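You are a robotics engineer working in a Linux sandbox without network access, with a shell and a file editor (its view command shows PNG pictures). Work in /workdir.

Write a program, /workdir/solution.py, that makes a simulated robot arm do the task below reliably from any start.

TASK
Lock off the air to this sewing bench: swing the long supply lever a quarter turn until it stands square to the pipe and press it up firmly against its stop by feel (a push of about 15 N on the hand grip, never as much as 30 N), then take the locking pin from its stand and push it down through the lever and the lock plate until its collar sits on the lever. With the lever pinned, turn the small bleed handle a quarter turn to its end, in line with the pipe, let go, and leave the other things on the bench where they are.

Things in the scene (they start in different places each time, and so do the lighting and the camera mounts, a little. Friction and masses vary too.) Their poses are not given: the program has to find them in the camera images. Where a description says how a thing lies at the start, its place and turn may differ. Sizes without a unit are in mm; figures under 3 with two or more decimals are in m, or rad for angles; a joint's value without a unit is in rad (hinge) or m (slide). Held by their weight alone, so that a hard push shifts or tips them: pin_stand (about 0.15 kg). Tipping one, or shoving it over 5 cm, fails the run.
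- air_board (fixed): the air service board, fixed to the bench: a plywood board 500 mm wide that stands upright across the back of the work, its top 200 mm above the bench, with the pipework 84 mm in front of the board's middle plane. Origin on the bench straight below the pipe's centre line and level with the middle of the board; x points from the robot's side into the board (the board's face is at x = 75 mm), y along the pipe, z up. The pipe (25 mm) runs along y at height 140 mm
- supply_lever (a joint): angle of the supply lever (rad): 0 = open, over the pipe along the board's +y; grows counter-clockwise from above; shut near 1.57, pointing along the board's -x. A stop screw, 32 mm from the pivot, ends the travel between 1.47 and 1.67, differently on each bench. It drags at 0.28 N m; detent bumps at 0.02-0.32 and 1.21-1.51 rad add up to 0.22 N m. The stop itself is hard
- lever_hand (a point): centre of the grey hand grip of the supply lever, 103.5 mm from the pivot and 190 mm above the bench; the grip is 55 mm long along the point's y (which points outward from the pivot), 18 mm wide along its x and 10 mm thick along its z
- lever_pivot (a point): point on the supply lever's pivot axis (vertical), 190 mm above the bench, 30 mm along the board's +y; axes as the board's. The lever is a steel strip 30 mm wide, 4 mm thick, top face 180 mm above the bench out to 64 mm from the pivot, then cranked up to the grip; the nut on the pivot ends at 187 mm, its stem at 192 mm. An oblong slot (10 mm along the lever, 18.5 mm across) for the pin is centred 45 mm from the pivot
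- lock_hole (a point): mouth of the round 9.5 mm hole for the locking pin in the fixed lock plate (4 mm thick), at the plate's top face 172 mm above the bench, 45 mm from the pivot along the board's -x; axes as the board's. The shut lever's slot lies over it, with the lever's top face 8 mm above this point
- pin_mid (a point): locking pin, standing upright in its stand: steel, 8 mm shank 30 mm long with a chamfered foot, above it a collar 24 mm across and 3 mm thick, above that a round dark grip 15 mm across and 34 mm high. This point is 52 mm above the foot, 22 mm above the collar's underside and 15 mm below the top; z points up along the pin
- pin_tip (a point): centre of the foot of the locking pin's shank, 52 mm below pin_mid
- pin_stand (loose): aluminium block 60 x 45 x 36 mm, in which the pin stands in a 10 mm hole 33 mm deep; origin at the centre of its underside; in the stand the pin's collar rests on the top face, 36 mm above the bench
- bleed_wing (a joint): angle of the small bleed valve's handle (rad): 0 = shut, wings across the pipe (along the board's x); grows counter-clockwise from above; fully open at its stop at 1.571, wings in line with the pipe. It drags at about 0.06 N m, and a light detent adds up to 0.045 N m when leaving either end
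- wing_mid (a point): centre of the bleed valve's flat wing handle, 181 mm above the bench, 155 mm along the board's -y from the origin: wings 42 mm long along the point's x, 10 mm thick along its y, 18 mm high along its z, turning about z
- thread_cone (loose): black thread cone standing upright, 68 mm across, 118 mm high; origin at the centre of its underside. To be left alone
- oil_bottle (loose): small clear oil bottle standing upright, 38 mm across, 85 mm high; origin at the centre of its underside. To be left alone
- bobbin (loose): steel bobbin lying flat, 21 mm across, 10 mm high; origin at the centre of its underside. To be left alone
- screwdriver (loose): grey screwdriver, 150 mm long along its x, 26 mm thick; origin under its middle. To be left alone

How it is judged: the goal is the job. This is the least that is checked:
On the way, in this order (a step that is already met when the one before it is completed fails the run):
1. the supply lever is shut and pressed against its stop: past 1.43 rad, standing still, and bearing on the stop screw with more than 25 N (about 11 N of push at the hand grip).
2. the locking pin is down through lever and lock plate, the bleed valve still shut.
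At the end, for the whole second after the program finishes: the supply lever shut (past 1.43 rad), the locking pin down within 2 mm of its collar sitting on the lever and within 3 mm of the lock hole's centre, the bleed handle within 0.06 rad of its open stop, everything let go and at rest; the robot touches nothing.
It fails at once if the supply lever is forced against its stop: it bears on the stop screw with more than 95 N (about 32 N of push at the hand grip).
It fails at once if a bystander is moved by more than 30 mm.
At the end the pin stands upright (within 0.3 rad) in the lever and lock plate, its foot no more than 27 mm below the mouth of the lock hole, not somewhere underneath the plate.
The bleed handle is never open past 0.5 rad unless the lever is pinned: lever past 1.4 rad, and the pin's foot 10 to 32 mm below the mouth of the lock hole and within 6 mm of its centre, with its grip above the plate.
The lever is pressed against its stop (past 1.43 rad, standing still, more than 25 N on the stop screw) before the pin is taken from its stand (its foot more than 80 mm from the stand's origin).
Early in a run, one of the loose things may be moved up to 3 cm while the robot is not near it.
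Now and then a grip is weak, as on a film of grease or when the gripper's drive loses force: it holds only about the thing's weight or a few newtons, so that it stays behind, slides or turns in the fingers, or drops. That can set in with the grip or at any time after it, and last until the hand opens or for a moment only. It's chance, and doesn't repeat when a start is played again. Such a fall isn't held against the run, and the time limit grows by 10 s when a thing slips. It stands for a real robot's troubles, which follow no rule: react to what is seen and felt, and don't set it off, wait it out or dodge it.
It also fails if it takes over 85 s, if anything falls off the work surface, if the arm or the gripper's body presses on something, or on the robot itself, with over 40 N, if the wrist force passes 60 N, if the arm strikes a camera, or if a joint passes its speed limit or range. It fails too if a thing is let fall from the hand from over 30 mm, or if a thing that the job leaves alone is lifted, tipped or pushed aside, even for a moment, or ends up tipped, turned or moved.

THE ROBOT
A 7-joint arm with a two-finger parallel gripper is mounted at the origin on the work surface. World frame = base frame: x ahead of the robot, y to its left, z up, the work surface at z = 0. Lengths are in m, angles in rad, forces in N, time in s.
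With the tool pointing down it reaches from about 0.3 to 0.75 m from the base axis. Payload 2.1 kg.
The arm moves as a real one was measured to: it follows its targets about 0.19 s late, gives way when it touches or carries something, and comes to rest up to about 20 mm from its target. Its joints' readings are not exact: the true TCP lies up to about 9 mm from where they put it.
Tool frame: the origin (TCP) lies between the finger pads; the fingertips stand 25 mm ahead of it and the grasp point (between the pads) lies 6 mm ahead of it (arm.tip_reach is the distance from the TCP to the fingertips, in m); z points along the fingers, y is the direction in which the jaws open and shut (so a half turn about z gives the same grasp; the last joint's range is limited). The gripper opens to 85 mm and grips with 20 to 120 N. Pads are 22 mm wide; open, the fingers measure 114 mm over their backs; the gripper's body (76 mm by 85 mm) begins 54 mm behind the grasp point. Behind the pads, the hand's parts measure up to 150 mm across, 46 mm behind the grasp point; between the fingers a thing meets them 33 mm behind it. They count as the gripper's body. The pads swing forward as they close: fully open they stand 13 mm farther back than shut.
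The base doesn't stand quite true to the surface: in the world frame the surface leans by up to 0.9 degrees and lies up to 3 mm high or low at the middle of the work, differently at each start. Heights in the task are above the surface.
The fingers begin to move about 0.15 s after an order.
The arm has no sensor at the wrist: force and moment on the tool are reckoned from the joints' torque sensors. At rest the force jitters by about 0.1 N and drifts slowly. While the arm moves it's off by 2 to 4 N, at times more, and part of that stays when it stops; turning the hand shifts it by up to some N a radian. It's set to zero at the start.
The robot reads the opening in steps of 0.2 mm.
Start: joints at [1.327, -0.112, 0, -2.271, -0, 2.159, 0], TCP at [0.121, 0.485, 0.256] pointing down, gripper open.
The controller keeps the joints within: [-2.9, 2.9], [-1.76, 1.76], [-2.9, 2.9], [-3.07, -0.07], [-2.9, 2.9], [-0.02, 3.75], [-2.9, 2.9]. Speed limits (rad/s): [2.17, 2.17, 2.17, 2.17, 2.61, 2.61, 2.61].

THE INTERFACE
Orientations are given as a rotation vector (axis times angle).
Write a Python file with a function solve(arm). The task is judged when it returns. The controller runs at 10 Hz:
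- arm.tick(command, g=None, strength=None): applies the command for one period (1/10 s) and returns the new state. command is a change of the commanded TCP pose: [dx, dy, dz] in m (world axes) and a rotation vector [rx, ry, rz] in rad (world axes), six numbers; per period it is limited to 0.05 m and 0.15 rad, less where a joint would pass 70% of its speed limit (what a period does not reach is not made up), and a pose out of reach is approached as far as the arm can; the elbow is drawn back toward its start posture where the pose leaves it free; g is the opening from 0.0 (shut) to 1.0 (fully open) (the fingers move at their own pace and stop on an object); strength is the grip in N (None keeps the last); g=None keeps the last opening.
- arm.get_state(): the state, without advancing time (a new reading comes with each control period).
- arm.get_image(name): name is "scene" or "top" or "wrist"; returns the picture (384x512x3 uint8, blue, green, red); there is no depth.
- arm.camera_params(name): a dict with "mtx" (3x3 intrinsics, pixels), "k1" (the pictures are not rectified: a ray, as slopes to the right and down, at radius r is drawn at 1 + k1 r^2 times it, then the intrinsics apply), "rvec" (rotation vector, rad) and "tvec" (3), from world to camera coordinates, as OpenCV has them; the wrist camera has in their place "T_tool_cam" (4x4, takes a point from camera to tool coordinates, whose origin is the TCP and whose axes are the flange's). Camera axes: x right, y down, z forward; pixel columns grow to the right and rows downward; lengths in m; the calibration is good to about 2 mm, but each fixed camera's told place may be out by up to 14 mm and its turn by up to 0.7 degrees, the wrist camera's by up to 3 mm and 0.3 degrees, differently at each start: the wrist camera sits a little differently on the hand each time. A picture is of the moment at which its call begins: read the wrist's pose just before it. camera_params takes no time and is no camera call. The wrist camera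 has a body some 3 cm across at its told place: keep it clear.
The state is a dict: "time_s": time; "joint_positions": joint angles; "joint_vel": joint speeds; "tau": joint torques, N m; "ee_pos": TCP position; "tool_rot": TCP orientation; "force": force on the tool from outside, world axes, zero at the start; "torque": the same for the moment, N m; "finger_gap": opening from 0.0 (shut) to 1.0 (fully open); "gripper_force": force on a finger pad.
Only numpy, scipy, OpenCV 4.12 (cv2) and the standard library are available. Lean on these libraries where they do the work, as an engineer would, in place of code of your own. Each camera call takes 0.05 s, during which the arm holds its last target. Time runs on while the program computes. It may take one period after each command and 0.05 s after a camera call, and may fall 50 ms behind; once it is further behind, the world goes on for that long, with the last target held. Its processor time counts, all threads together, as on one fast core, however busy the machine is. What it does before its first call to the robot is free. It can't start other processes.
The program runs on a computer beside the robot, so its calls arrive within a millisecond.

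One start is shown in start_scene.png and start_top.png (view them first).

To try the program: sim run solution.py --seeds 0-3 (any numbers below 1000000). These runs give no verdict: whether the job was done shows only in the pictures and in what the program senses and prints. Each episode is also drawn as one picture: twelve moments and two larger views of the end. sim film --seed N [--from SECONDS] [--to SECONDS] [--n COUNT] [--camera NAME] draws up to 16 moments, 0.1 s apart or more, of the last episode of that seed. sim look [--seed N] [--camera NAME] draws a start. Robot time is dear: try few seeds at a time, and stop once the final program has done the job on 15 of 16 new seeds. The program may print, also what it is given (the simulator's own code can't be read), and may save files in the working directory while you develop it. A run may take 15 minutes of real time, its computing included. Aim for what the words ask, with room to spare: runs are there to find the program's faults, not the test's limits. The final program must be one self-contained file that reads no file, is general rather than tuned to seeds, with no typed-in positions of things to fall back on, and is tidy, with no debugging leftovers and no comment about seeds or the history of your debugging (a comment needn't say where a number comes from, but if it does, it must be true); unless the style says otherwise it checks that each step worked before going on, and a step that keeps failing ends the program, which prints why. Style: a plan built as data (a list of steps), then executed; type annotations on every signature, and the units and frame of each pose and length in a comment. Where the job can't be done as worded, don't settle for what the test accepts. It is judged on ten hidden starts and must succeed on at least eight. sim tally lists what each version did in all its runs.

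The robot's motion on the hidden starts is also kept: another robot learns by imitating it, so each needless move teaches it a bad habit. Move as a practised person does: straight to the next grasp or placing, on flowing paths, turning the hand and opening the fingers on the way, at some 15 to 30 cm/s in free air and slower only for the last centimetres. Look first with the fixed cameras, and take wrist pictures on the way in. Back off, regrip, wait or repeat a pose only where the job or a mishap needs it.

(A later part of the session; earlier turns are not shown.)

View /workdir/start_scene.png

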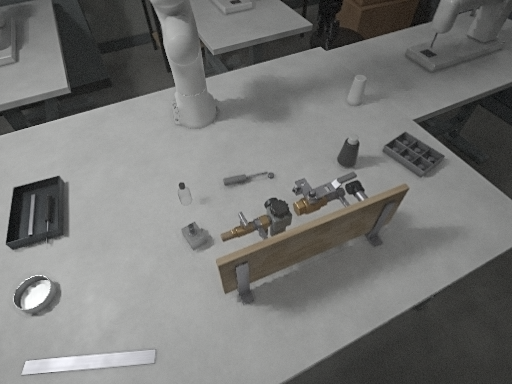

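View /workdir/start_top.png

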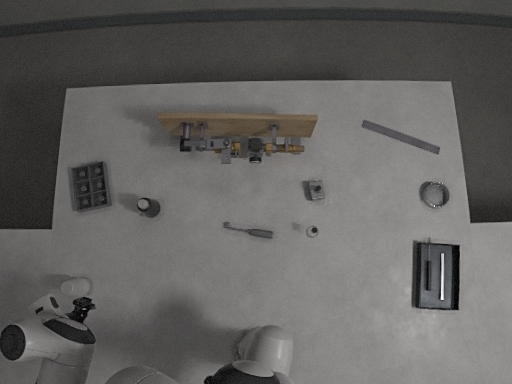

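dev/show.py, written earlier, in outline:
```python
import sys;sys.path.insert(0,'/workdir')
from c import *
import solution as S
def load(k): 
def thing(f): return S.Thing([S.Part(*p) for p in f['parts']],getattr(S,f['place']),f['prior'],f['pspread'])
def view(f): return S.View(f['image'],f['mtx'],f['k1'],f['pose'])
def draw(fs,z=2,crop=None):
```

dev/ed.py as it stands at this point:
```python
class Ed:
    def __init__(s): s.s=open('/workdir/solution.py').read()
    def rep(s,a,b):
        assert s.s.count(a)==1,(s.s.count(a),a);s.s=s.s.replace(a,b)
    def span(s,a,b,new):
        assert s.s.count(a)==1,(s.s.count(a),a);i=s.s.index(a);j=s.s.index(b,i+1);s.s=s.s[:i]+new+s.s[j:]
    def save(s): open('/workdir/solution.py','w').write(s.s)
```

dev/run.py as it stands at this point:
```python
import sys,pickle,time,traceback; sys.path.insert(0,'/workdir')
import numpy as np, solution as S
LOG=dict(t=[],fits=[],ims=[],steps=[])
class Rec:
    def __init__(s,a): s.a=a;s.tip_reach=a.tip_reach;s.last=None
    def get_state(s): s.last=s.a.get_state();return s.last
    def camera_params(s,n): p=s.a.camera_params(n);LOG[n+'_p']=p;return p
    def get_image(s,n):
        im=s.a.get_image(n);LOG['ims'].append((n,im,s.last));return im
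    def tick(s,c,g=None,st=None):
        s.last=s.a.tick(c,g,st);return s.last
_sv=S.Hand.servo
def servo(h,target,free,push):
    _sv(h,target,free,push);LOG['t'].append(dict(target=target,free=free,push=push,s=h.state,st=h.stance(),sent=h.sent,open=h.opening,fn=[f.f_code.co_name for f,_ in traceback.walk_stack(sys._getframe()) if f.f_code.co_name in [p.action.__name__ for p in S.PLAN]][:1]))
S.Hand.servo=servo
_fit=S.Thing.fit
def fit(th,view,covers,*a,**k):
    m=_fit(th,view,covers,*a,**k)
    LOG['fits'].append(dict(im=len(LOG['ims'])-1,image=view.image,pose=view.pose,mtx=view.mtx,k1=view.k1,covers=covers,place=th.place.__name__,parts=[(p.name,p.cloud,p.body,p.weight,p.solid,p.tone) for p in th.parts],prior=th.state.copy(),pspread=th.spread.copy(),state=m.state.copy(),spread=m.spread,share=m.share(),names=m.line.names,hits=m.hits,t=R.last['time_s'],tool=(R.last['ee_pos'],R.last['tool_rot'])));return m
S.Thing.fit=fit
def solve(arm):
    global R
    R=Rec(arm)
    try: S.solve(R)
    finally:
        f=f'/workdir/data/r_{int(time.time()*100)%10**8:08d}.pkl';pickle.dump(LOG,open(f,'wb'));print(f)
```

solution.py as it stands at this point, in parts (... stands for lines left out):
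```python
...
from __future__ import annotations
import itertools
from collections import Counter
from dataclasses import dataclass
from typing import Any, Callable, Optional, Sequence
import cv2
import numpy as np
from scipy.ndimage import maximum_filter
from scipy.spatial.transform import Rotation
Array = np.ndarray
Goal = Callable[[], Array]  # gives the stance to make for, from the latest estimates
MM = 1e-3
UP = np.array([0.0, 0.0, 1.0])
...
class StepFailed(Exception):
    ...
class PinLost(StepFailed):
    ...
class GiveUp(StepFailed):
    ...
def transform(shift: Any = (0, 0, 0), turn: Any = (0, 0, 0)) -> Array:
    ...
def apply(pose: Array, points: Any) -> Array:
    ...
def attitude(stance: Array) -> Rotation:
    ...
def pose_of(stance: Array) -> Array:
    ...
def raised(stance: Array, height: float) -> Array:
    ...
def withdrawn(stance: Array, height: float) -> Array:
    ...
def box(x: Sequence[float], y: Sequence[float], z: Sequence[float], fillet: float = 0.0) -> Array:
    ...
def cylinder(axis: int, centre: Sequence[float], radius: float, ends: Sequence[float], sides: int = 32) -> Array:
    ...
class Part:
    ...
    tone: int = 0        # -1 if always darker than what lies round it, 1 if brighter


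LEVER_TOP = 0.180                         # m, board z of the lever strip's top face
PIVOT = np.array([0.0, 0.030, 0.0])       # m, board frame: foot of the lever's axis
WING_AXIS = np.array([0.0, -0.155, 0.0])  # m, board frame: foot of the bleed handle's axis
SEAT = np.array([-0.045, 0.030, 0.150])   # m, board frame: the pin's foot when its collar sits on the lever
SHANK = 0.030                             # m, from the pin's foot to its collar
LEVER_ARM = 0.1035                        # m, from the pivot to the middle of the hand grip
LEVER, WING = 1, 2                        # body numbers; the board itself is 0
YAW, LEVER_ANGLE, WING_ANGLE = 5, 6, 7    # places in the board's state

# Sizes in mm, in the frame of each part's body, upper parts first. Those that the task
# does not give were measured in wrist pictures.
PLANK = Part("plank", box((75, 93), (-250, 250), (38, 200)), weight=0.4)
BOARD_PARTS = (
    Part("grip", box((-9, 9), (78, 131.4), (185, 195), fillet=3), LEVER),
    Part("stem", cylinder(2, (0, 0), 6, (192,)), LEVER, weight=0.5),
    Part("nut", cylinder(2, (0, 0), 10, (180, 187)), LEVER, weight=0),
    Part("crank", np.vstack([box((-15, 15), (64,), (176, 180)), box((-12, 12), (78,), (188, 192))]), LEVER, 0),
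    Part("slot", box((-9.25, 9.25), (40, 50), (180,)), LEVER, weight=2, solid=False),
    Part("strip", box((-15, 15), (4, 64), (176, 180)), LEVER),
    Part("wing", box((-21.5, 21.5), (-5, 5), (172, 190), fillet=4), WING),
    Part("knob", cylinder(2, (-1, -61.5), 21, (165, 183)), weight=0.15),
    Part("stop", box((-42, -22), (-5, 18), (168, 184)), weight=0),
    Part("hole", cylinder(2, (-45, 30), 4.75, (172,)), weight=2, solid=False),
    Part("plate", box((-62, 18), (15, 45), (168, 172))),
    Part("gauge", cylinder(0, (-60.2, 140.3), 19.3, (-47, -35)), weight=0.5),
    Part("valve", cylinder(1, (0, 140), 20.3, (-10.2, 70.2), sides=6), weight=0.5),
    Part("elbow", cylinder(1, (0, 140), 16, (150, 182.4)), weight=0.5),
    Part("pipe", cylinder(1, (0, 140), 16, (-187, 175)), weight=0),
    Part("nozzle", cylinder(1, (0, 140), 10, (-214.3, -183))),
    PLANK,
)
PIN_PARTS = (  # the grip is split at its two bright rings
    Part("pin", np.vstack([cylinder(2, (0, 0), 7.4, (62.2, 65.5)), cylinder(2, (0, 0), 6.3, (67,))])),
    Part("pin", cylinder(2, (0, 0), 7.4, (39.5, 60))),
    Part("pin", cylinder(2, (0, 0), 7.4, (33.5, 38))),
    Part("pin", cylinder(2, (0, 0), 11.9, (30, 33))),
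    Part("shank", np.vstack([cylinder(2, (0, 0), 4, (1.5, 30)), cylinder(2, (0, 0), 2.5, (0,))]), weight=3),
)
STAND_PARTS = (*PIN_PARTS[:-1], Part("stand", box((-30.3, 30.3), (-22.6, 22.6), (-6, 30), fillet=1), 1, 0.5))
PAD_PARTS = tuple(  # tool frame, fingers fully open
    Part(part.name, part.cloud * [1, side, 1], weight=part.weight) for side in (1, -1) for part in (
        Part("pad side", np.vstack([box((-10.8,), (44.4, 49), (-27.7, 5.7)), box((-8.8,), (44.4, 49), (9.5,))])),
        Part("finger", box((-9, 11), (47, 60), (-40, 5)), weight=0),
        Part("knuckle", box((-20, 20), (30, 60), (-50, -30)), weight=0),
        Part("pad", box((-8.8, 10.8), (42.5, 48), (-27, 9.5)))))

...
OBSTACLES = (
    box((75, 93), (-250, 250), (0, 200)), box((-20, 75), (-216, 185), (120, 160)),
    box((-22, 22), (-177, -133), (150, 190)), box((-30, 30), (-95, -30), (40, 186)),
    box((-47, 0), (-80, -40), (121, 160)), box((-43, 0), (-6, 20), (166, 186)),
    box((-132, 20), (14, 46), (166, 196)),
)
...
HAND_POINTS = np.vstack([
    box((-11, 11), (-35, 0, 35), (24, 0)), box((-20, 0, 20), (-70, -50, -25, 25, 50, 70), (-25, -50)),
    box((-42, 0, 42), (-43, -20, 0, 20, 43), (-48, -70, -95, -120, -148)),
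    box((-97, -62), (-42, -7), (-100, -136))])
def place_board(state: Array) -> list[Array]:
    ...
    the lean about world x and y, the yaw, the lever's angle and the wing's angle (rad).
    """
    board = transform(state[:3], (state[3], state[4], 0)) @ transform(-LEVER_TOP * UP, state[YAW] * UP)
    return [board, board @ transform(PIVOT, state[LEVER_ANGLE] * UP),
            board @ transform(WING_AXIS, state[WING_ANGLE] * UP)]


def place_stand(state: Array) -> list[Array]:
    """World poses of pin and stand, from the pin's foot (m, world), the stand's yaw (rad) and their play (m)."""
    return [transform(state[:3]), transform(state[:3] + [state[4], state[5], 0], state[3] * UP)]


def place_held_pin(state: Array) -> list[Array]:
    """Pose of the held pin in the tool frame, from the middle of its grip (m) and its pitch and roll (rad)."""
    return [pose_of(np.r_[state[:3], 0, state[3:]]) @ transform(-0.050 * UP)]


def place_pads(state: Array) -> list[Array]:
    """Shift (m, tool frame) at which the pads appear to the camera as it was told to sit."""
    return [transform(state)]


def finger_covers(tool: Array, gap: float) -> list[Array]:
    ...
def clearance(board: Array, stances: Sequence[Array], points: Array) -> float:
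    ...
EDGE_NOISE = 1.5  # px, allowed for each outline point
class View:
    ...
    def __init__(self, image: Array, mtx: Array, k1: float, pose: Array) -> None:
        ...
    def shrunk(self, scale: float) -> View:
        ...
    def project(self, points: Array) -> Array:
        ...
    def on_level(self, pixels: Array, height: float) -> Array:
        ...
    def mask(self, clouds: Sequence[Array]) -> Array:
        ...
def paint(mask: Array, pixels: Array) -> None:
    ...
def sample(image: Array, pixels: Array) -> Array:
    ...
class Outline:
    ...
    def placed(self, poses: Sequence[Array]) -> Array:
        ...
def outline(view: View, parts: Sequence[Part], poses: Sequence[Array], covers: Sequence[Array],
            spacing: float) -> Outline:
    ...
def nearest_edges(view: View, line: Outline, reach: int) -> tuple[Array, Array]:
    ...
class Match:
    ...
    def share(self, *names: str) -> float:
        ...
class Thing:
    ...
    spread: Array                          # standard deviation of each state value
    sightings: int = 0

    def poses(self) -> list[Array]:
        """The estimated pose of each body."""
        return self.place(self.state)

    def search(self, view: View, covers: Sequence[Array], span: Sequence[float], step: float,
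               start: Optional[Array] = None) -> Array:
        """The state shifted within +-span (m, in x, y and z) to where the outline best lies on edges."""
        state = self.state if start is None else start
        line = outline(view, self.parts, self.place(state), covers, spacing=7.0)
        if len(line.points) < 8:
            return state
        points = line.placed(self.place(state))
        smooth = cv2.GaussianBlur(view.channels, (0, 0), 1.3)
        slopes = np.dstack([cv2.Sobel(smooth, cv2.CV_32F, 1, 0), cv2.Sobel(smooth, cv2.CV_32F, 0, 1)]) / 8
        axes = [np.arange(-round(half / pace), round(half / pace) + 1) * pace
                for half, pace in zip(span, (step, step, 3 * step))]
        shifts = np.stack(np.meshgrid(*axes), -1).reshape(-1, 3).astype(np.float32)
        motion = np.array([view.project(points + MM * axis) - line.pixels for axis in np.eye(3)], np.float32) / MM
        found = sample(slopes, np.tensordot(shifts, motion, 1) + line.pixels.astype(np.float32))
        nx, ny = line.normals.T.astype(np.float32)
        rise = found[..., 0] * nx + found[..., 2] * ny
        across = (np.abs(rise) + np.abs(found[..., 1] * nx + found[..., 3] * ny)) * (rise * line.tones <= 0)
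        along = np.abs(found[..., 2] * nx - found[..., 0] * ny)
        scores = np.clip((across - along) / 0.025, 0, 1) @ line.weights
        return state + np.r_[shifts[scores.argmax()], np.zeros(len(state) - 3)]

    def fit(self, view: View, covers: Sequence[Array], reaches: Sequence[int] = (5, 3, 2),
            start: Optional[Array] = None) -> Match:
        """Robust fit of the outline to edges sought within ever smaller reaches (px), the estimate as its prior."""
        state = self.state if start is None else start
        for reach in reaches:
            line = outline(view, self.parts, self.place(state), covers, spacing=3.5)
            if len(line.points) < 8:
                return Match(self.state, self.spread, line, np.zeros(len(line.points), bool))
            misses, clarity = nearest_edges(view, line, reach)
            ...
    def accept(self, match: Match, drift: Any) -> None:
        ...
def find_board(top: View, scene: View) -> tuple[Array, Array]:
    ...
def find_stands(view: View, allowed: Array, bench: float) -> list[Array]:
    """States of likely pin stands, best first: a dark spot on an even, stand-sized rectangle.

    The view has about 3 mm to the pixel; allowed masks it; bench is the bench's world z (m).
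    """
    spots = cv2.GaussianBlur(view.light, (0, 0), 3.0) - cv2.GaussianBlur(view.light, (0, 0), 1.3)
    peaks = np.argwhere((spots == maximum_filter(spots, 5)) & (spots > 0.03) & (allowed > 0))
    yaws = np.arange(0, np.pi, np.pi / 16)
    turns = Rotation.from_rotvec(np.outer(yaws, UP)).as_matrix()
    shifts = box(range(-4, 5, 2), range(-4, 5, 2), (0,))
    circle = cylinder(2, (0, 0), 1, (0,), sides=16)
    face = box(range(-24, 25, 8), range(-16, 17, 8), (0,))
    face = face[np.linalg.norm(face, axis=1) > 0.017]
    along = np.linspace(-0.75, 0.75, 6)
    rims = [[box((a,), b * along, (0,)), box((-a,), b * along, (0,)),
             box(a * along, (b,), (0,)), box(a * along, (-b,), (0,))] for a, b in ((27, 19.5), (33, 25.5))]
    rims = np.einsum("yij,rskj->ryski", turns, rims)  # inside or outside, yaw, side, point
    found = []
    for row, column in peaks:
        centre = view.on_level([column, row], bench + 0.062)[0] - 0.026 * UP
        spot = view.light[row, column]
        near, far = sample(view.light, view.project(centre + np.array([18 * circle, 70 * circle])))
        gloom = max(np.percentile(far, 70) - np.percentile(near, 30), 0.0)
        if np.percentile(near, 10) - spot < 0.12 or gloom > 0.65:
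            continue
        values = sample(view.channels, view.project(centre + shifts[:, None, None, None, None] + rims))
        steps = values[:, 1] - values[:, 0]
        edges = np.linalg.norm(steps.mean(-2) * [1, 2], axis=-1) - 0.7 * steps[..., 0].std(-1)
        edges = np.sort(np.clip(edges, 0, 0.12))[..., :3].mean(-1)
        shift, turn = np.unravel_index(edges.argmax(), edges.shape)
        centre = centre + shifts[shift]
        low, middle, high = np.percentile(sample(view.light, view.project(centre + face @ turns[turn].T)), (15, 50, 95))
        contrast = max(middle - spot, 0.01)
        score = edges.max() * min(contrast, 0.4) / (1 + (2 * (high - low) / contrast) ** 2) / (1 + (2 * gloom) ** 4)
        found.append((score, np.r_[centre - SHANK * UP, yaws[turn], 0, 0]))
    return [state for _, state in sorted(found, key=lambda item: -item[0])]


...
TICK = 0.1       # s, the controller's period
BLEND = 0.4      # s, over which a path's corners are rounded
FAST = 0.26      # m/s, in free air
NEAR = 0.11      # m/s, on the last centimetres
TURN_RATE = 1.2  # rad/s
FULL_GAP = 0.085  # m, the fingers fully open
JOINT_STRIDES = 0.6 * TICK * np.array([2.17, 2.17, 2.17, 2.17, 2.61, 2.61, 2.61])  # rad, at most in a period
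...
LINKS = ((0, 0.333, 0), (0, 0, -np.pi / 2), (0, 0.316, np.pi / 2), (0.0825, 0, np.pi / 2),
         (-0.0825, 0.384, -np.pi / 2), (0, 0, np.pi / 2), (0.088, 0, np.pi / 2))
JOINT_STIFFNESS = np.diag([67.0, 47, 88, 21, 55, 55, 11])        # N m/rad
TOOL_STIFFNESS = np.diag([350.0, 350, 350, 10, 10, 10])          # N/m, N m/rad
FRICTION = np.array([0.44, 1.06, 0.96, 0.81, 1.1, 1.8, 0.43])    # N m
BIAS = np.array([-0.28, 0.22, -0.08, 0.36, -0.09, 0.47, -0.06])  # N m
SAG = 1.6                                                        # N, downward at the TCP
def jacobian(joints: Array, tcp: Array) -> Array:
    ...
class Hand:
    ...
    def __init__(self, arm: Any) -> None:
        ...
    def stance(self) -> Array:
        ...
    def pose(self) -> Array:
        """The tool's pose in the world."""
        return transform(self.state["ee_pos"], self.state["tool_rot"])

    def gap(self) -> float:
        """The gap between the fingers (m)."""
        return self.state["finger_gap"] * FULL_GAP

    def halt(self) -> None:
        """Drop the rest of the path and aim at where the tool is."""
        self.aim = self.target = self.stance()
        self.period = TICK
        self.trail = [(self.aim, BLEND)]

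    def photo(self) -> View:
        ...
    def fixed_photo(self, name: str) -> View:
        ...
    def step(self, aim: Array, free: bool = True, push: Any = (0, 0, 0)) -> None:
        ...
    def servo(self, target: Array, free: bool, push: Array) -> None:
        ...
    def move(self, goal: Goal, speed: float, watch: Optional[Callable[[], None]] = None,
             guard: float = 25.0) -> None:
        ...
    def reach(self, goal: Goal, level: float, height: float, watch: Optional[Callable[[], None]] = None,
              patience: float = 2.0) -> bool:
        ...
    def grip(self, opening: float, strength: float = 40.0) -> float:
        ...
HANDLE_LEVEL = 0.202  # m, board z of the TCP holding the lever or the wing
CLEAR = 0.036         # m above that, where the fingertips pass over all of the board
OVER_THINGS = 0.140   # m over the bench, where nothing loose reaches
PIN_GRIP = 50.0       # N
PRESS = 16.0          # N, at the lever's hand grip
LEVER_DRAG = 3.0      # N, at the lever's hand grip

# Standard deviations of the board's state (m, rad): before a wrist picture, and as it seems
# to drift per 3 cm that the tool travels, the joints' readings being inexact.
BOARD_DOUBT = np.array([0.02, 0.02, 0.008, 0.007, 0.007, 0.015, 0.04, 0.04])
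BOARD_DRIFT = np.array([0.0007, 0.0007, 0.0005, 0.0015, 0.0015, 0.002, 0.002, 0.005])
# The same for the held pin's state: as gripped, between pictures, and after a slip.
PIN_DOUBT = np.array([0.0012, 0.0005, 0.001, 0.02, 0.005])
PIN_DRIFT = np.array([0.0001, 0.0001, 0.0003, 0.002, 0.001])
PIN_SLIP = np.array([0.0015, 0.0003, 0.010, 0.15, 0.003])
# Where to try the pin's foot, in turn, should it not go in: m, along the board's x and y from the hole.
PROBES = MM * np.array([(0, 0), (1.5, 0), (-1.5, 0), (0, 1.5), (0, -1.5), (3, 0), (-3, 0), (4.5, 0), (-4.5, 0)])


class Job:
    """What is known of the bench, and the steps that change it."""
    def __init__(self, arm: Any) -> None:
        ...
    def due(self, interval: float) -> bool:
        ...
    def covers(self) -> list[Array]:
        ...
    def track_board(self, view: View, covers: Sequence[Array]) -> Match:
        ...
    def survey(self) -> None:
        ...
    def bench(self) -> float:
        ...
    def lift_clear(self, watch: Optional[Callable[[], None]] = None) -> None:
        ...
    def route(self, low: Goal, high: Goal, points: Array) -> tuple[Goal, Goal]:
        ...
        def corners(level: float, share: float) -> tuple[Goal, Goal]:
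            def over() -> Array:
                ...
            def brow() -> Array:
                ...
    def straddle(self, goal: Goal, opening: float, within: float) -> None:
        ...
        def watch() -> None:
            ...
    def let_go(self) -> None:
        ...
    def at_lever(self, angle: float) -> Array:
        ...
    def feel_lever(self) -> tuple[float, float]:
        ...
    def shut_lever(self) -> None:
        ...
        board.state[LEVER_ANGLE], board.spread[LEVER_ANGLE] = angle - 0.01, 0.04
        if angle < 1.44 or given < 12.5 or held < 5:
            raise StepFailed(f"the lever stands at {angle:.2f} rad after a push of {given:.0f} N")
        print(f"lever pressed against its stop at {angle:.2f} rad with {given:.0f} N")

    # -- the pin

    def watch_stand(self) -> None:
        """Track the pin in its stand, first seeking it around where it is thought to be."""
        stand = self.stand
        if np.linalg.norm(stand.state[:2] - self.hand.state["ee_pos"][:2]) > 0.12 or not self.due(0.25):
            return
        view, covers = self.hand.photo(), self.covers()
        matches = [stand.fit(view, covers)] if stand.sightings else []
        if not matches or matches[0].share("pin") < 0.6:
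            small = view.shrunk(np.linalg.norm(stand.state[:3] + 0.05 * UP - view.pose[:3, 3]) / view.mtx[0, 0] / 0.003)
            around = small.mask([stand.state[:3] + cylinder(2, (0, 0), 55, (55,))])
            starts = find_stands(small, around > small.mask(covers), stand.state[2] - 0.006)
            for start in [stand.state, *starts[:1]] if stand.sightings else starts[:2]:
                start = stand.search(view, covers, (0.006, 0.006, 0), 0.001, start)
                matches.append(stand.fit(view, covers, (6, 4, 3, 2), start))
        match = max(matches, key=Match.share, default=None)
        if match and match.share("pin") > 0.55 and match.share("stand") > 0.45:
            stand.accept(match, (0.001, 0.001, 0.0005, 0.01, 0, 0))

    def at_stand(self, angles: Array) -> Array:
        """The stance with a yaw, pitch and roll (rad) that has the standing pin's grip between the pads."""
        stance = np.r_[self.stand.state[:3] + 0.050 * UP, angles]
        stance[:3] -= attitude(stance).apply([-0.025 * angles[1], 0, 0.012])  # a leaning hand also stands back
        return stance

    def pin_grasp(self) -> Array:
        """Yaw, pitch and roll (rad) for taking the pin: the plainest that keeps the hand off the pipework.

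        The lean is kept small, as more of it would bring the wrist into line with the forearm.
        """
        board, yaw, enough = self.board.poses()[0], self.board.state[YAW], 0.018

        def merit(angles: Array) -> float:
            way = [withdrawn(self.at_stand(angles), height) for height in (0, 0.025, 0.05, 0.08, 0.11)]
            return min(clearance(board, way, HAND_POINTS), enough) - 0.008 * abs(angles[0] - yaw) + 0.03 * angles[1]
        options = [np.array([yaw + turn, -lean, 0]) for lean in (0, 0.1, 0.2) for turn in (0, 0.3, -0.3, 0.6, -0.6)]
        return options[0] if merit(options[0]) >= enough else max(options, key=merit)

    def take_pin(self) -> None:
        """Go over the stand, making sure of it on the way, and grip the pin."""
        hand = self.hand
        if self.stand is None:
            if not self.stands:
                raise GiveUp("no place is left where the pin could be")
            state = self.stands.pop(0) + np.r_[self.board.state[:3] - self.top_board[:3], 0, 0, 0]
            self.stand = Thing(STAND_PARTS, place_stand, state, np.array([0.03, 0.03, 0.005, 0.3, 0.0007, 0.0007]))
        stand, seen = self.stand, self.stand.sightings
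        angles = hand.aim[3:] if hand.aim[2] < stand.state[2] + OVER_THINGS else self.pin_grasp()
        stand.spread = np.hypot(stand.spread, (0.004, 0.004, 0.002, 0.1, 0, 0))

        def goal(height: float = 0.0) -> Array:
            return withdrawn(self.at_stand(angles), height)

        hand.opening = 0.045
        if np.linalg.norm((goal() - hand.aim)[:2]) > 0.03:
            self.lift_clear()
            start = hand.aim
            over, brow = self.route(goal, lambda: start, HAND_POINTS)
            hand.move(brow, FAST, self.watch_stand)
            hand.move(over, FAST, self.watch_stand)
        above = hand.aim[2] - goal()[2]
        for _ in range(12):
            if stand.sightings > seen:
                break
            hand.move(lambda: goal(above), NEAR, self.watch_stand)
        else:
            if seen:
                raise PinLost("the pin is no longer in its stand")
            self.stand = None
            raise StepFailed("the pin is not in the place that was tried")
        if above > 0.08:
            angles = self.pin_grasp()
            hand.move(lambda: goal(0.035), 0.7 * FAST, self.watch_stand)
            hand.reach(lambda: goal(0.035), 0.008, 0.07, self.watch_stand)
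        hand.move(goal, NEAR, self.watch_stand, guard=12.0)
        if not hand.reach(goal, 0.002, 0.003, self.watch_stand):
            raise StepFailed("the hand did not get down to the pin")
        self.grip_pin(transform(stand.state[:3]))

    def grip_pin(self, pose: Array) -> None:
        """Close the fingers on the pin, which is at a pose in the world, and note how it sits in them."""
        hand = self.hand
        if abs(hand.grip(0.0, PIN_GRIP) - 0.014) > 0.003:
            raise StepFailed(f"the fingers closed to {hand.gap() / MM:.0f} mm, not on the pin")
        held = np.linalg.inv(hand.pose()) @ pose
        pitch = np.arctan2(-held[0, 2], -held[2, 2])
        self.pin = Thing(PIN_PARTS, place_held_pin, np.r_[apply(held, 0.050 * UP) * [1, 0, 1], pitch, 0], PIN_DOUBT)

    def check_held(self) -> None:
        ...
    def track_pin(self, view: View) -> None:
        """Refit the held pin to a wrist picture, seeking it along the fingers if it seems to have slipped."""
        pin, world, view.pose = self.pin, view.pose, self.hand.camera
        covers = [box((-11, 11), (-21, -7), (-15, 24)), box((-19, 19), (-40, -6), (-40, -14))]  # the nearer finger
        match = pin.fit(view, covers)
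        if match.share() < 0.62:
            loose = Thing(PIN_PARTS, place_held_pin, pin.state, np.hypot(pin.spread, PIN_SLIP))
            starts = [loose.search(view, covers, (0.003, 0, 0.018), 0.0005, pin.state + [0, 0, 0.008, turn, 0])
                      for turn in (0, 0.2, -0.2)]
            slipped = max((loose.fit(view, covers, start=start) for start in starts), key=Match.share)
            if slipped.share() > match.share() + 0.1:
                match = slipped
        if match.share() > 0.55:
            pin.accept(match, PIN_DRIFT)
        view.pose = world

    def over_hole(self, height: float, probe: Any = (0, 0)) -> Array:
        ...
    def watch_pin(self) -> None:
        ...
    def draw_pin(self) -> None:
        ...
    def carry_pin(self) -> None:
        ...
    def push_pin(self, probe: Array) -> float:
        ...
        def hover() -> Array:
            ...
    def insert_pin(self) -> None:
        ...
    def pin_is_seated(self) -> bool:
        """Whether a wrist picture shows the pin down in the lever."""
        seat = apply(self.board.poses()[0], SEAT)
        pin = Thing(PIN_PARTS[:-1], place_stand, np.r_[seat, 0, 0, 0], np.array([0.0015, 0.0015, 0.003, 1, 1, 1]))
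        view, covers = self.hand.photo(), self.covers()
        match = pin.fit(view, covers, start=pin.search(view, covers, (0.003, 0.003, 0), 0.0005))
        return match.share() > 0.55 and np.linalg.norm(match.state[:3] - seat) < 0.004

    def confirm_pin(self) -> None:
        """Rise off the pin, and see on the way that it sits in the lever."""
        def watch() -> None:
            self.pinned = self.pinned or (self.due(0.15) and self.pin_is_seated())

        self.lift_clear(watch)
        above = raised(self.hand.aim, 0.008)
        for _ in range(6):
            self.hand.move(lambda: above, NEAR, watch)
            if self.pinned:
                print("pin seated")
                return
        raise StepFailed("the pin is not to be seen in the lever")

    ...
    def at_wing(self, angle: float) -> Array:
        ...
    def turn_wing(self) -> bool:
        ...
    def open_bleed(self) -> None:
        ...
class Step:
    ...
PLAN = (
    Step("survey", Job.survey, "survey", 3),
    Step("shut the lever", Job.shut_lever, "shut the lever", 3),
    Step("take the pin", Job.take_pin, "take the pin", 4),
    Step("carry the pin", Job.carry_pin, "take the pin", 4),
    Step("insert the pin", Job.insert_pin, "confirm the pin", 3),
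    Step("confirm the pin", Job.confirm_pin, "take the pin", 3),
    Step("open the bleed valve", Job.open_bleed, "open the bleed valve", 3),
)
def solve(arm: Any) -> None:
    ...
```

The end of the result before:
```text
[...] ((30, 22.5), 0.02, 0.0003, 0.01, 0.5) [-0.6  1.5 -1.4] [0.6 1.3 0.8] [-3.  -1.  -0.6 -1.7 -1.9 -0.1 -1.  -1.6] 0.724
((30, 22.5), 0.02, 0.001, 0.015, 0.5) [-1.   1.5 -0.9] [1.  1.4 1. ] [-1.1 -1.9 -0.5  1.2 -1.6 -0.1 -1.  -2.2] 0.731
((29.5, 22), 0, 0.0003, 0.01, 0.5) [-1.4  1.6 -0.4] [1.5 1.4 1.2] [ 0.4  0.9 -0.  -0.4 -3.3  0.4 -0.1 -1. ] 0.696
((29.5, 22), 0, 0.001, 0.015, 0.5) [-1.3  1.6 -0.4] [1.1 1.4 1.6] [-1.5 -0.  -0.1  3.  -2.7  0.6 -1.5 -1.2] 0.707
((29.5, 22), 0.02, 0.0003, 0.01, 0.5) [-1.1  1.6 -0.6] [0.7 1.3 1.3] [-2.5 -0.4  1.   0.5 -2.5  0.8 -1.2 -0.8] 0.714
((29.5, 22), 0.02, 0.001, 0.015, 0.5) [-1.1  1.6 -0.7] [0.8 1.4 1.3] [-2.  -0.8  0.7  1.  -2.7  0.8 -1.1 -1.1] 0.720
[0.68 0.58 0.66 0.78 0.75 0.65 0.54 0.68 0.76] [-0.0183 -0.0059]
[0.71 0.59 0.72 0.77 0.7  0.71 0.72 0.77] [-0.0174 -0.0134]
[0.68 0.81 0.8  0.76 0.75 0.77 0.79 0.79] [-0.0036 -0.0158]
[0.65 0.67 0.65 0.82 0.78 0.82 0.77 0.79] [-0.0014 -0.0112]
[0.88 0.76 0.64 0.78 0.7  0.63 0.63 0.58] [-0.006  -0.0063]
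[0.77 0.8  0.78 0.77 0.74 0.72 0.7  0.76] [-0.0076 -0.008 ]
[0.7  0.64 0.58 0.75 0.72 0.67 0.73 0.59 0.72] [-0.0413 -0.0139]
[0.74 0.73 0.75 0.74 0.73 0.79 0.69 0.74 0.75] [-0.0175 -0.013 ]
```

```bash
cd /workdir/dev; cat > t34.py <<'E'
from show import *
d=load('1427');I=d['ims'];T=[(im,s) for n,im,s in I if n=='top'];Wr=[(im,s) for n,im,s in I if n=='wrist'][-6:]
print([round(s['time_s'],1) for im,s in T],Wr[0][1]['ee_pos'])
a=[im for im,s in Wr[::2]]+[T[0][0],T[7][0],T[-1][0]]
mont(a,3);df=cv2.absdiff(T[0][0],T[-1][0]);
mont([cv2.resize(im[60:260,312:512],None,fx=2,fy=2,interpolation=cv2.INTER_CUBIC) for im,s in T[7:]],4,'/tmp/b.png')
E
python3 t34.py
```

View /tmp/a.png

```text
[0.0, 13.1, 13.2, 13.4, 13.7, 13.8, 14.1, 15.9, 16.5, 17.1, 17.6, 18.1, 18.7, 19.2, 19.8, 20.4, 20.9, 21.4, 22.0] [ 0.4481 -0.3226  0.2173]
```

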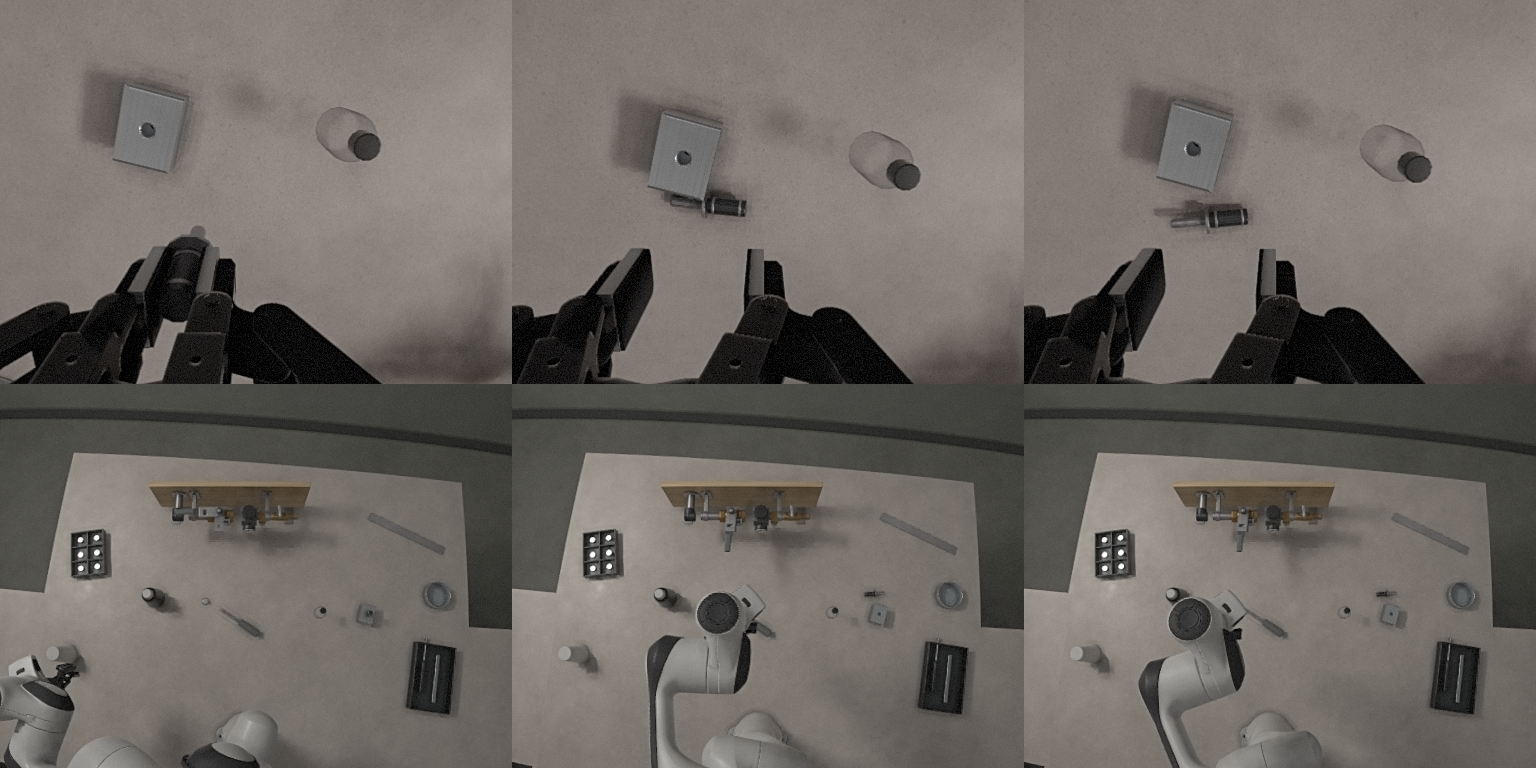

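```bash
cd /workdir/dev; python3 - <<'E'
from ed import Ed
e=Ed()
e.span("PIN_PARTS = (","PAD_PARTS =",'''PIN_PARTS = (  # the dark grip has two bright rings
    Part("pin", np.vstack([cylinder(2, (0, 0), 7.43, (62.7, 66)), cylinder(2, (0, 0), 6.4, (67,))]), tone=-1),
    Part("ring", cylinder(2, (0, 0), 7.43, (60.3, 62.7)), tone=1),
    Part("pin", cylinder(2, (0, 0), 7.43, (39.5, 60.3)), tone=-1),
    Part("ring", cylinder(2, (0, 0), 7.43, (37.1, 39.5)), tone=1),
    Part("pin", cylinder(2, (0, 0), 7.43, (33, 37.1)), weight=0),
    Part("collar", cylinder(2, (0, 0), 11.77, (33,)), solid=False, tone=-1),
    Part("collar", cylinder(2, (0, 0), 11.77, (30, 33))),
    Part("shank", np.vstack([cylinder(2, (0, 0), 4, (1.5, 30)), cylinder(2, (0, 0), 2.5, (0,))]), weight=2),
)
STAND_PARTS = (*PIN_PARTS[:-1], Part("stand", box((-30, 30), (-22.5, 22.5), (30,)), 1, weight=0.5))
''')
e.span("def place_stand(","def place_held_pin",'''def place_stand(state: Array) -> list[Array]:
    """World poses of the standing pin and of its stand's top.

    The state is the middle of the pin's grip (m, world), the stand's yaw, the lean of both about
    world x and y (rad), and the pin's play in the hole (m).
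    """
    pin = transform(state[:3], (state[4], state[5], 0)) @ transform(-PIN_MIDDLE)
    return [pin, pin @ transform((state[6], state[7], 0), state[3] * UP)]


''')
e.rep("@ transform(-0.050 * UP)]","@ transform(-PIN_MIDDLE)]")
e.rep("SHANK = 0.030 ","PIN_MIDDLE = np.array([0.0, 0.0, 0.050])  # m, pin frame: the middle of its grip\nSHANK = 0.030 ")
e.span("    def search(","    def fit(",'''    def search(self, view: View, covers: Sequence[Array], span: Sequence[float], step: float,
               starts: Sequence[Array] = ()) -> Array:
        """The best of some states (or the estimate), shifted within +-span (m, in x, y and z) onto edges."""
        smooth = cv2.GaussianBlur(view.channels, (0, 0), 1.3)
        slopes = np.dstack([cv2.Sobel(smooth, cv2.CV_32F, 1, 0), cv2.Sobel(smooth, cv2.CV_32F, 0, 1)]) / 8
        axes = [np.arange(-round(half / pace), round(half / pace) + 1) * pace
                for half, pace in zip(span, (step, step, 3 * step))]
        shifts = np.stack(np.meshgrid(*axes), -1).reshape(-1, 3).astype(np.float32)
        best, record = self.state, 0.0
        for state in starts or [self.state]:
            line = outline(view, self.parts, self.place(state), covers, spacing=6.0)
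            if len(line.points) < 8:
                continue
            points = line.placed(self.place(state))
            motion = np.array([view.project(points + MM * axis) - line.pixels for axis in np.eye(3)], np.float32) / MM
            found = sample(slopes, np.tensordot(shifts, motion, 1) + line.pixels.astype(np.float32))
            nx, ny = line.normals.T.astype(np.float32)
            rise = found[..., 0] * nx + found[..., 2] * ny
            across = (np.abs(rise) + np.abs(found[..., 1] * nx + found[..., 3] * ny)) * (rise * line.tones <= 0)
            along = np.abs(found[..., 2] * nx - found[..., 0] * ny)
            scores = np.clip((across - along) / np.where(line.tones, 0.08, 0.025), 0, 1) @ line.weights
            if scores.max() > record:
                best, record = state + np.r_[shifts[scores.argmax()], np.zeros(len(state) - 3)], scores.max()
        return best

''')
e.rep("found.append((score, np.r_[centre - SHANK * UP, yaws[turn], 0, 0]))","found.append((score, np.r_[centre + PIN_MIDDLE - SHANK * UP, yaws[turn], np.zeros(4)]))")
e.span("    def watch_stand(","    def pin_grasp(",'''    def fit_stand(self, view: View, covers: Sequence[Array], start: Array) -> Match:
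        """Fit the standing pin near a state, and turn the stand about it until that fits too."""
        stand = self.stand
        match = stand.fit(view, covers, start=stand.search(view, covers, (0.006, 0.006, 0), 0.001, [start]))
        if match.share("pin", "ring") < 0.5 or match.share("stand") > 0.55:
            return match
        stand.spread[3] = 1.0
        turned = [match.state + turn * np.eye(8)[3] for turn in np.linspace(-np.pi / 2, np.pi / 2, 20, endpoint=False)]
        return max(match, stand.fit(view, covers, start=stand.search(view, covers, (0, 0, 0), MM, turned)),
                   key=Match.share)

    def watch_stand(self) -> None:
        """Track the pin in its stand, first seeking it around where it is thought to be."""
        stand = self.stand
        if np.linalg.norm(stand.state[:2] - self.hand.state["ee_pos"][:2]) > 0.12 or not self.due(0.25):
            return
        view, covers, starts = self.hand.photo(), self.covers(), [stand.state]
        if not stand.sightings:
            small = view.shrunk(np.linalg.norm(stand.state[:3] - view.pose[:3, 3]) / view.mtx[0, 0] / 0.003)
            around = small.mask([stand.state[:3] + cylinder(2, (0, 0), 55, (5,))])
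            starts = find_stands(small, around > small.mask(covers), stand.state[2] - 0.056)[:2]
        for start in starts:
            match = self.fit_stand(view, covers, start)
            if match.share("pin", "ring") > 0.55 and match.share("collar", "stand") > 0.35:
                drift = 0.0005 + 0.012 * self.hand.speed()  # a picture taken on the move is blurred and late
                stand.accept(match, (drift, drift, drift, 0.01, 0.002, 0.002, 0, 0))
                return

    def at_stand(self, angles: Array) -> Array:
        """The stance with a yaw, pitch and roll (rad) that has the standing pin's grip between the pads."""
        stance = np.r_[self.stand.state[:3], angles]
        stance[:3] -= attitude(stance).apply([-0.025 * angles[1], 0, 0.016])  # a leaning hand also stands back
        return stance

''')
e.rep("np.r_[self.board.state[:3] - self.top_board[:3], 0, 0, 0]","np.r_[self.board.state[:3] - self.top_board[:3], 0, self.board.state[3:5], 0, 0]")
e.rep("np.array([0.03, 0.03, 0.005, 0.3, 0.0007, 0.0007]))","STAND_DOUBT)")
e.rep("hand.aim[2] < stand.state[2] + OVER_THINGS else","hand.aim[2] < stand.state[2] + 0.09 else")
e.rep("(0.004, 0.004, 0.002, 0.1, 0, 0))","(0.004, 0.004, 0.002, 0.1, 0, 0, 0, 0))")
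e.rep("self.grip_pin(transform(stand.state[:3]))","self.grip_pin(stand.poses()[0])")
e.rep("apply(held, 0.050 * UP)","apply(held, PIN_MIDDLE)")
e.rep("PIN_DOUBT = np.array([0.0012, 0.0005, 0.001, 0.02, 0.005])","PIN_DOUBT = np.array([0.0015, 0.0004, 0.002, 0.025, 0.004])")
e.rep("PIN_SLIP = np.array([0.0015, 0.0003, 0.010, 0.15, 0.003])","PIN_SLIP = np.array([0.003, 0.0002, 0.010, 0.2, 0.002])")
e.rep("# The same for the held","# The same for the stand's state, as the top camera gives it.\nSTAND_DOUBT = np.array([0.03, 0.03, 0.006, 0.3, 0.015, 0.015, 0.0007, 0.0007])\n# The same for the held")
e.span('''        match = pin.fit(view, covers)
        if match.share() < 0.62''',"        view.pose = world",'''        match = pin.fit(view, covers)
        if match.share("ring") < 0.7:
            loose = Thing(PIN_PARTS, place_held_pin, pin.state, np.hypot(pin.spread, PIN_SLIP))
            starts = [pin.state + [0, 0, 0.007, turn, 0] for turn in np.arange(-0.5, 0.6, 0.1)]
            match = loose.fit(view, covers, start=loose.search(view, covers, (0.005, 0, 0.015), 0.0005, starts))
        if match.share("ring") >= 0.7 and match.share() > 0.5:
            pin.accept(match, PIN_DRIFT)
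''')
e.span("        seat = apply(self.board.poses()[0], SEAT)\n","    def confirm_pin",'''        seated = np.r_[apply(self.board.poses()[0], SEAT + PIN_MIDDLE), 0, self.board.state[3:5], 0, 0]
        pin = Thing(PIN_PARTS[:-1], place_stand, seated, np.array([0.001, 0.001, 0.003, 1, 0.02, 0.02, 1, 1]))
        view, covers = self.hand.photo(), self.covers()
        match = pin.fit(view, covers, start=pin.search(view, covers, (0.002, 0.002, 0.003), 0.0005))
        return match.share("pin", "ring") > 0.55 and np.linalg.norm((match.state - seated)[:3]) < 0.005

''')
e.rep('''    def halt(self)''','''    def speed(self) -> float:
        """How fast the TCP moves (m/s)."""
        state = self.state
        return float(np.linalg.norm(jacobian(state["joint_positions"], state["ee_pos"])[:3] @ state["joint_vel"]))

    def halt(self)''')
e.save()
s=open('run.py').read()
s=s.replace("im=s.a.get_image(n);LOG['ims'].append((n,im,s.last));return im","im=s.a.get_image(n);LOG['ims'].append((n,im,s.last));return im")
s=s.replace("        f=f'/workdir/data","        import cv2;C={};enc=lambda im:C.setdefault(id(im),(im,cv2.imencode('.png',im)[1].tobytes()))[1] if id(im) not in C else C[id(im)][1]\n        for q in LOG['fits']:q['image']=enc(q['image'])\n        LOG['ims']=[(n,enc(im),s) for n,im,s in LOG['ims']]\n        f=f'/workdir/data")
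print(s[-700:])
E
cat > rp.py <<'E'
from show import *
import time,multiprocessing as mp
class H:
    def photo(s):return s.v
    def pose(s):return S.transform(s.state['ee_pos'],s.state['tool_rot'])
    gap=S.Hand.gap;speed=S.Hand.speed
def frames(d,place):
    St={round(r['s']['time_s'],2):r['s'] for r in d['t']};G={}
    for f in d['fits']:
        if f['place']==place:G.setdefault(f['t'],f)
    return [(f,St[round(t,2)]) for t,f in G.items()]
def job():
    j=S.Job.__new__(S.Job);j.hand=H();j.pinned=False;j.photo_time=-1;j.due=lambda i:True;return j
_fs=S.Job.fit_stand
def fs(j,*a):m=_fs(j,*a);j.log.append('%.2f/%.2f/%.2f'%(m.share('pin','ring'),m.share('collar'),m.share('stand')));return m
S.Job.fit_stand=fs
def stand(a):
    k,off=a;d=load(k);F=[x for x in frames(d,'place_stand') if x[0]['parts'][-1][0]=='stand'][:8];j=job();j.log=[];p=F[0][0]['prior'];T=[]
    j.stand=S.Thing(S.STAND_PARTS,S.place_stand,np.r_[p[:3]+[off[0],off[1],.05*(len(p)==6)],p[3],0,0,0,0],S.STAND_DOUBT.copy())
    for f,s in F:
        j.hand.v=view(f);j.hand.state={**s,'ee_pos':s['ee_pos']};t=time.process_time();n=j.stand.sightings;j.watch_stand();T.append(time.process_time()-t);j.log.append('+' if j.stand.sightings>n else '-')
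    return f"{k} {off} {' '.join(j.log)} {(j.stand.state*1e3).round(1)[:6]} {max(T)*1e3:.0f}ms"
if __name__=='__main__':
    A=[(k,(0,0)) for k in('9132','3107','1126','1202','3208','3454','4201','3525','3478','3370','2134','1427','9909')]+[(k,(-.085,-.02)) for k in('3478','9132','3370','4201')]+[('1427',(0,.1)),('3107',(.09,.06))]
    for o in mp.get_context('fork').Pool(4).map(stand,A):print(o)
E
OMP_NUM_THREADS=1 python3 rp.py
```

```text
eight,p.solid,p.tone) for p in th.parts],prior=th.state.copy(),pspread=th.spread.copy(),state=m.state.copy(),spread=m.spread,share=m.share(),names=m.line.names,hits=m.hits,t=R.last['time_s'],tool=(R.last['ee_pos'],R.last['tool_rot'])));return m
S.Thing.fit=fit
def solve(arm):
    global R
    R=Rec(arm)
    try: S.solve(R)
    finally:
        import cv2;C={};enc=lambda im:C.setdefault(id(im),(im,cv2.imencode('.png',im)[1].tobytes()))[1] if id(im) not in C else C[id(im)][1]
        for q in LOG['fits']:q['image']=enc(q['image'])
        LOG['ims']=[(n,enc(im),s) for n,im,s in LOG['ims']]
        f=f'/workdir/data/r_{int(time.time()*100)%10**8:08d}.pkl';pickle.dump(LOG,open(f,'wb'));print(f)

9132 (0, 0) 0.84/0.51/0.71 + 0.64/0.45/0.80 + 0.62/0.72/0.46 + 0.63/0.97/0.53 + 0.66/0.90/0.74 + 0.50/0.78/0.72 - 0.56/0.68/0.83 + 0.79/0.66/0.56 + [ 473.5 -171.6   61.3  267.7  -18.    -3. ] 57ms
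3107 (0, 0) 0.78/0.76/0.69 + 0.68/0.66/0.62 + 0.67/0.73/0.57 + 0.73/0.73/0.67 + 0.69/0.72/0.91 + 0.81/0.60/0.84 + 0.88/0.58/0.62 + 0.94/0.54/0.72 + [ 380.8 -293.9   52.3 2843.5  -11.6  -11.3] 63ms
1126 (0, 0) 0.73/0.70/0.97 + 0.71/0.88/0.87 + 0.80/0.88/0.84 + 0.73/0.78/0.84 + 0.84/0.82/0.93 + 0.81/0.73/0.96 + 0.80/0.73/0.70 + 0.84/0.64/0.69 + [518.3 323.2  63.3 126.   -3.6 -10.5] 23ms
1202 (0, 0) 0.68/0.62/0.69 + 0.78/0.52/0.93 + 0.72/0.56/0.80 + 0.89/0.83/0.97 + 0.80/0.79/0.95 + 0.87/0.69/0.95 + 0.78/0.72/0.96 + 0.86/0.69/0.92 + [514.8 346.7  60.4 568.1  -0.3  -9.4] 19ms
3208 (0, 0) 0.94/0.75/0.85 + 0.81/0.67/0.95 + 0.86/0.62/0.95 + 0.87/0.62/0.99 + 0.80/0.57/0.76 + 0.80/0.51/0.89 + 0.80/0.48/0.98 + 0.81/0.43/0.98 + [514.4 333.6  61.5 -49.2   0.3 -14.9] 59ms
3454 (0, 0) 0.69/0.86/0.94 + 0.87/0.90/0.95 + 0.82/0.78/0.80 + 0.80/0.76/0.69 + 0.75/0.76/0.96 + 0.83/0.66/0.99 + 0.80/0.67/1.00 + 0.80/0.66/1.00 + [444.7 360.9  54.3 472.2  -2.4  -5.2] 23ms
4201 (0, 0) 0.77/0.63/0.80 + 0.55/0.63/0.58 + 0.54/0.62/0.48 - 0.68/0.77/0.71 + 0.55/0.93/0.73 - 0.56/0.74/0.61 + 0.54/0.84/0.61 - 0.54/0.57/0.59 - [ 471.9 -174.6   60.3  244.    -9.3    0.8] 51ms
3525 (0, 0) 0.78/0.85/0.65 + 0.74/0.90/0.59 + 0.70/0.71/0.71 + 0.78/0.73/0.83 + 0.73/0.70/0.90 + 0.91/0.68/0.77 + 0.88/0.47/0.67 + 0.91/0.58/0.78 + [ 380.7 -293.9   52.2 2844.3  -12.1   -9.8] 64ms
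3478 (0, 0) 0.93/0.80/0.50 + 0.94/0.81/0.52 + 0.91/0.85/0.57 + 0.95/0.83/0.59 + 0.92/0.85/0.57 + 0.87/0.88/0.58 + 0.89/0.79/0.60 + 0.86/0.81/0.58 + [ 481.9 -181.9   57.3  568.4  -23.5    6.1] 65ms
3370 (0, 0) 1.00/0.79/0.47 + 0.91/0.86/0.73 + 0.92/0.85/0.73 + 0.96/0.93/0.77 + 0.96/0.85/0.85 + 0.94/0.84/0.86 + 0.97/0.84/0.85 + 0.93/0.82/0.85 + [ 479.1 -180.2   58.9  623.   -23.    10.3] 55ms
2134 (0, 0) 1.00/0.85/0.57 + 0.87/1.00/0.78 + 0.83/1.00/0.58 + 0.69/0.95/0.59 + 0.80/0.84/0.53 + 0.78/0.78/0.68 + 0.81/0.73/0.81 + 0.75/0.75/0.85 + [ 480.9 -179.6   59.   619.3  -25.6   -3.4] 65ms
1427 (0, 0) 0.79/0.67/0.67 + 0.91/0.60/0.98 + 0.89/0.64/0.98 + 0.90/0.59/0.88 + 0.84/0.68/0.85 + 0.93/0.67/0.78 + 0.90/0.70/0.87 + [ 420.4 -373.6   59.7 2950.4  -26.4    7.5] 18ms
9909 (0, 0) 0.14/0.53/0.50 - 0.30/0.77/0.29 0.13/0.38/0.10 - 0.46/0.73/0.50 0.33/0.44/0.05 - 0.18/0.67/0.17 0.21/0.42/0.18 - 0.38/0.78/0.11 0.14/0.43/0.12 - 0.15/0.17/0.00 - - [519.2 315.9  14.7 196.3   0.    0. ] 34ms
3478 (-0.085, -0.02) - 0.19/0.00/0.18 - 0.32/0.08/0.03 0.22/0.29/0.07 - 0.05/0.71/0.11 0.03/0.24/0.00 - 0.05/0.65/0.05 0.11/0.27/0.00 - 0.07/0.67/0.06 0.08/0.40/0.00 - 0.07/0.68/0.05 0.05/0.45/0.00 - 0.10/0.81/0.04 0.11/0.52/0.00 - [ 395.8 -195.5   60.2  392.7    0.     0. ] 33ms
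9132 (-0.085, -0.02) - - 0.38/0.08/0.09 - 0.55/0.07/0.07 - - - 0.19/0.01/0.05 - - [ 392.2 -193.4   62.9 1963.5    0.     0. ] 62ms
3370 (-0.085, -0.02) - 0.07/0.57/0.06 - - - - 0.44/0.02/0.33 0.00/0.15/0.07 - 0.40/0.02/0.27 - 0.33/0.19/0.11 - [ 395.8 -195.5   60.2  392.7    0.     0. ] 32ms
4201 (-0.085, -0.02) - - 0.07/0.55/0.09 - 0.10/0.64/0.03 - 0.11/0.50/0.03 - - - - [ 392.  -193.1   63.3 1963.5    0.     0. ] 19ms
1427 (0, 0.1) 0.07/0.68/0.07 - 0.51/0.07/0.13 - 0.30/0.00/0.09 - 0.19/0.09/0.13 - - - - [ 422.  -272.    58.7 2945.2    0.     0. ] 46ms
3107 (0.09, 0.06) - - - - - - - - [ 462.1 -233.8   60.9 2748.9    0.     0. ] 3ms
```

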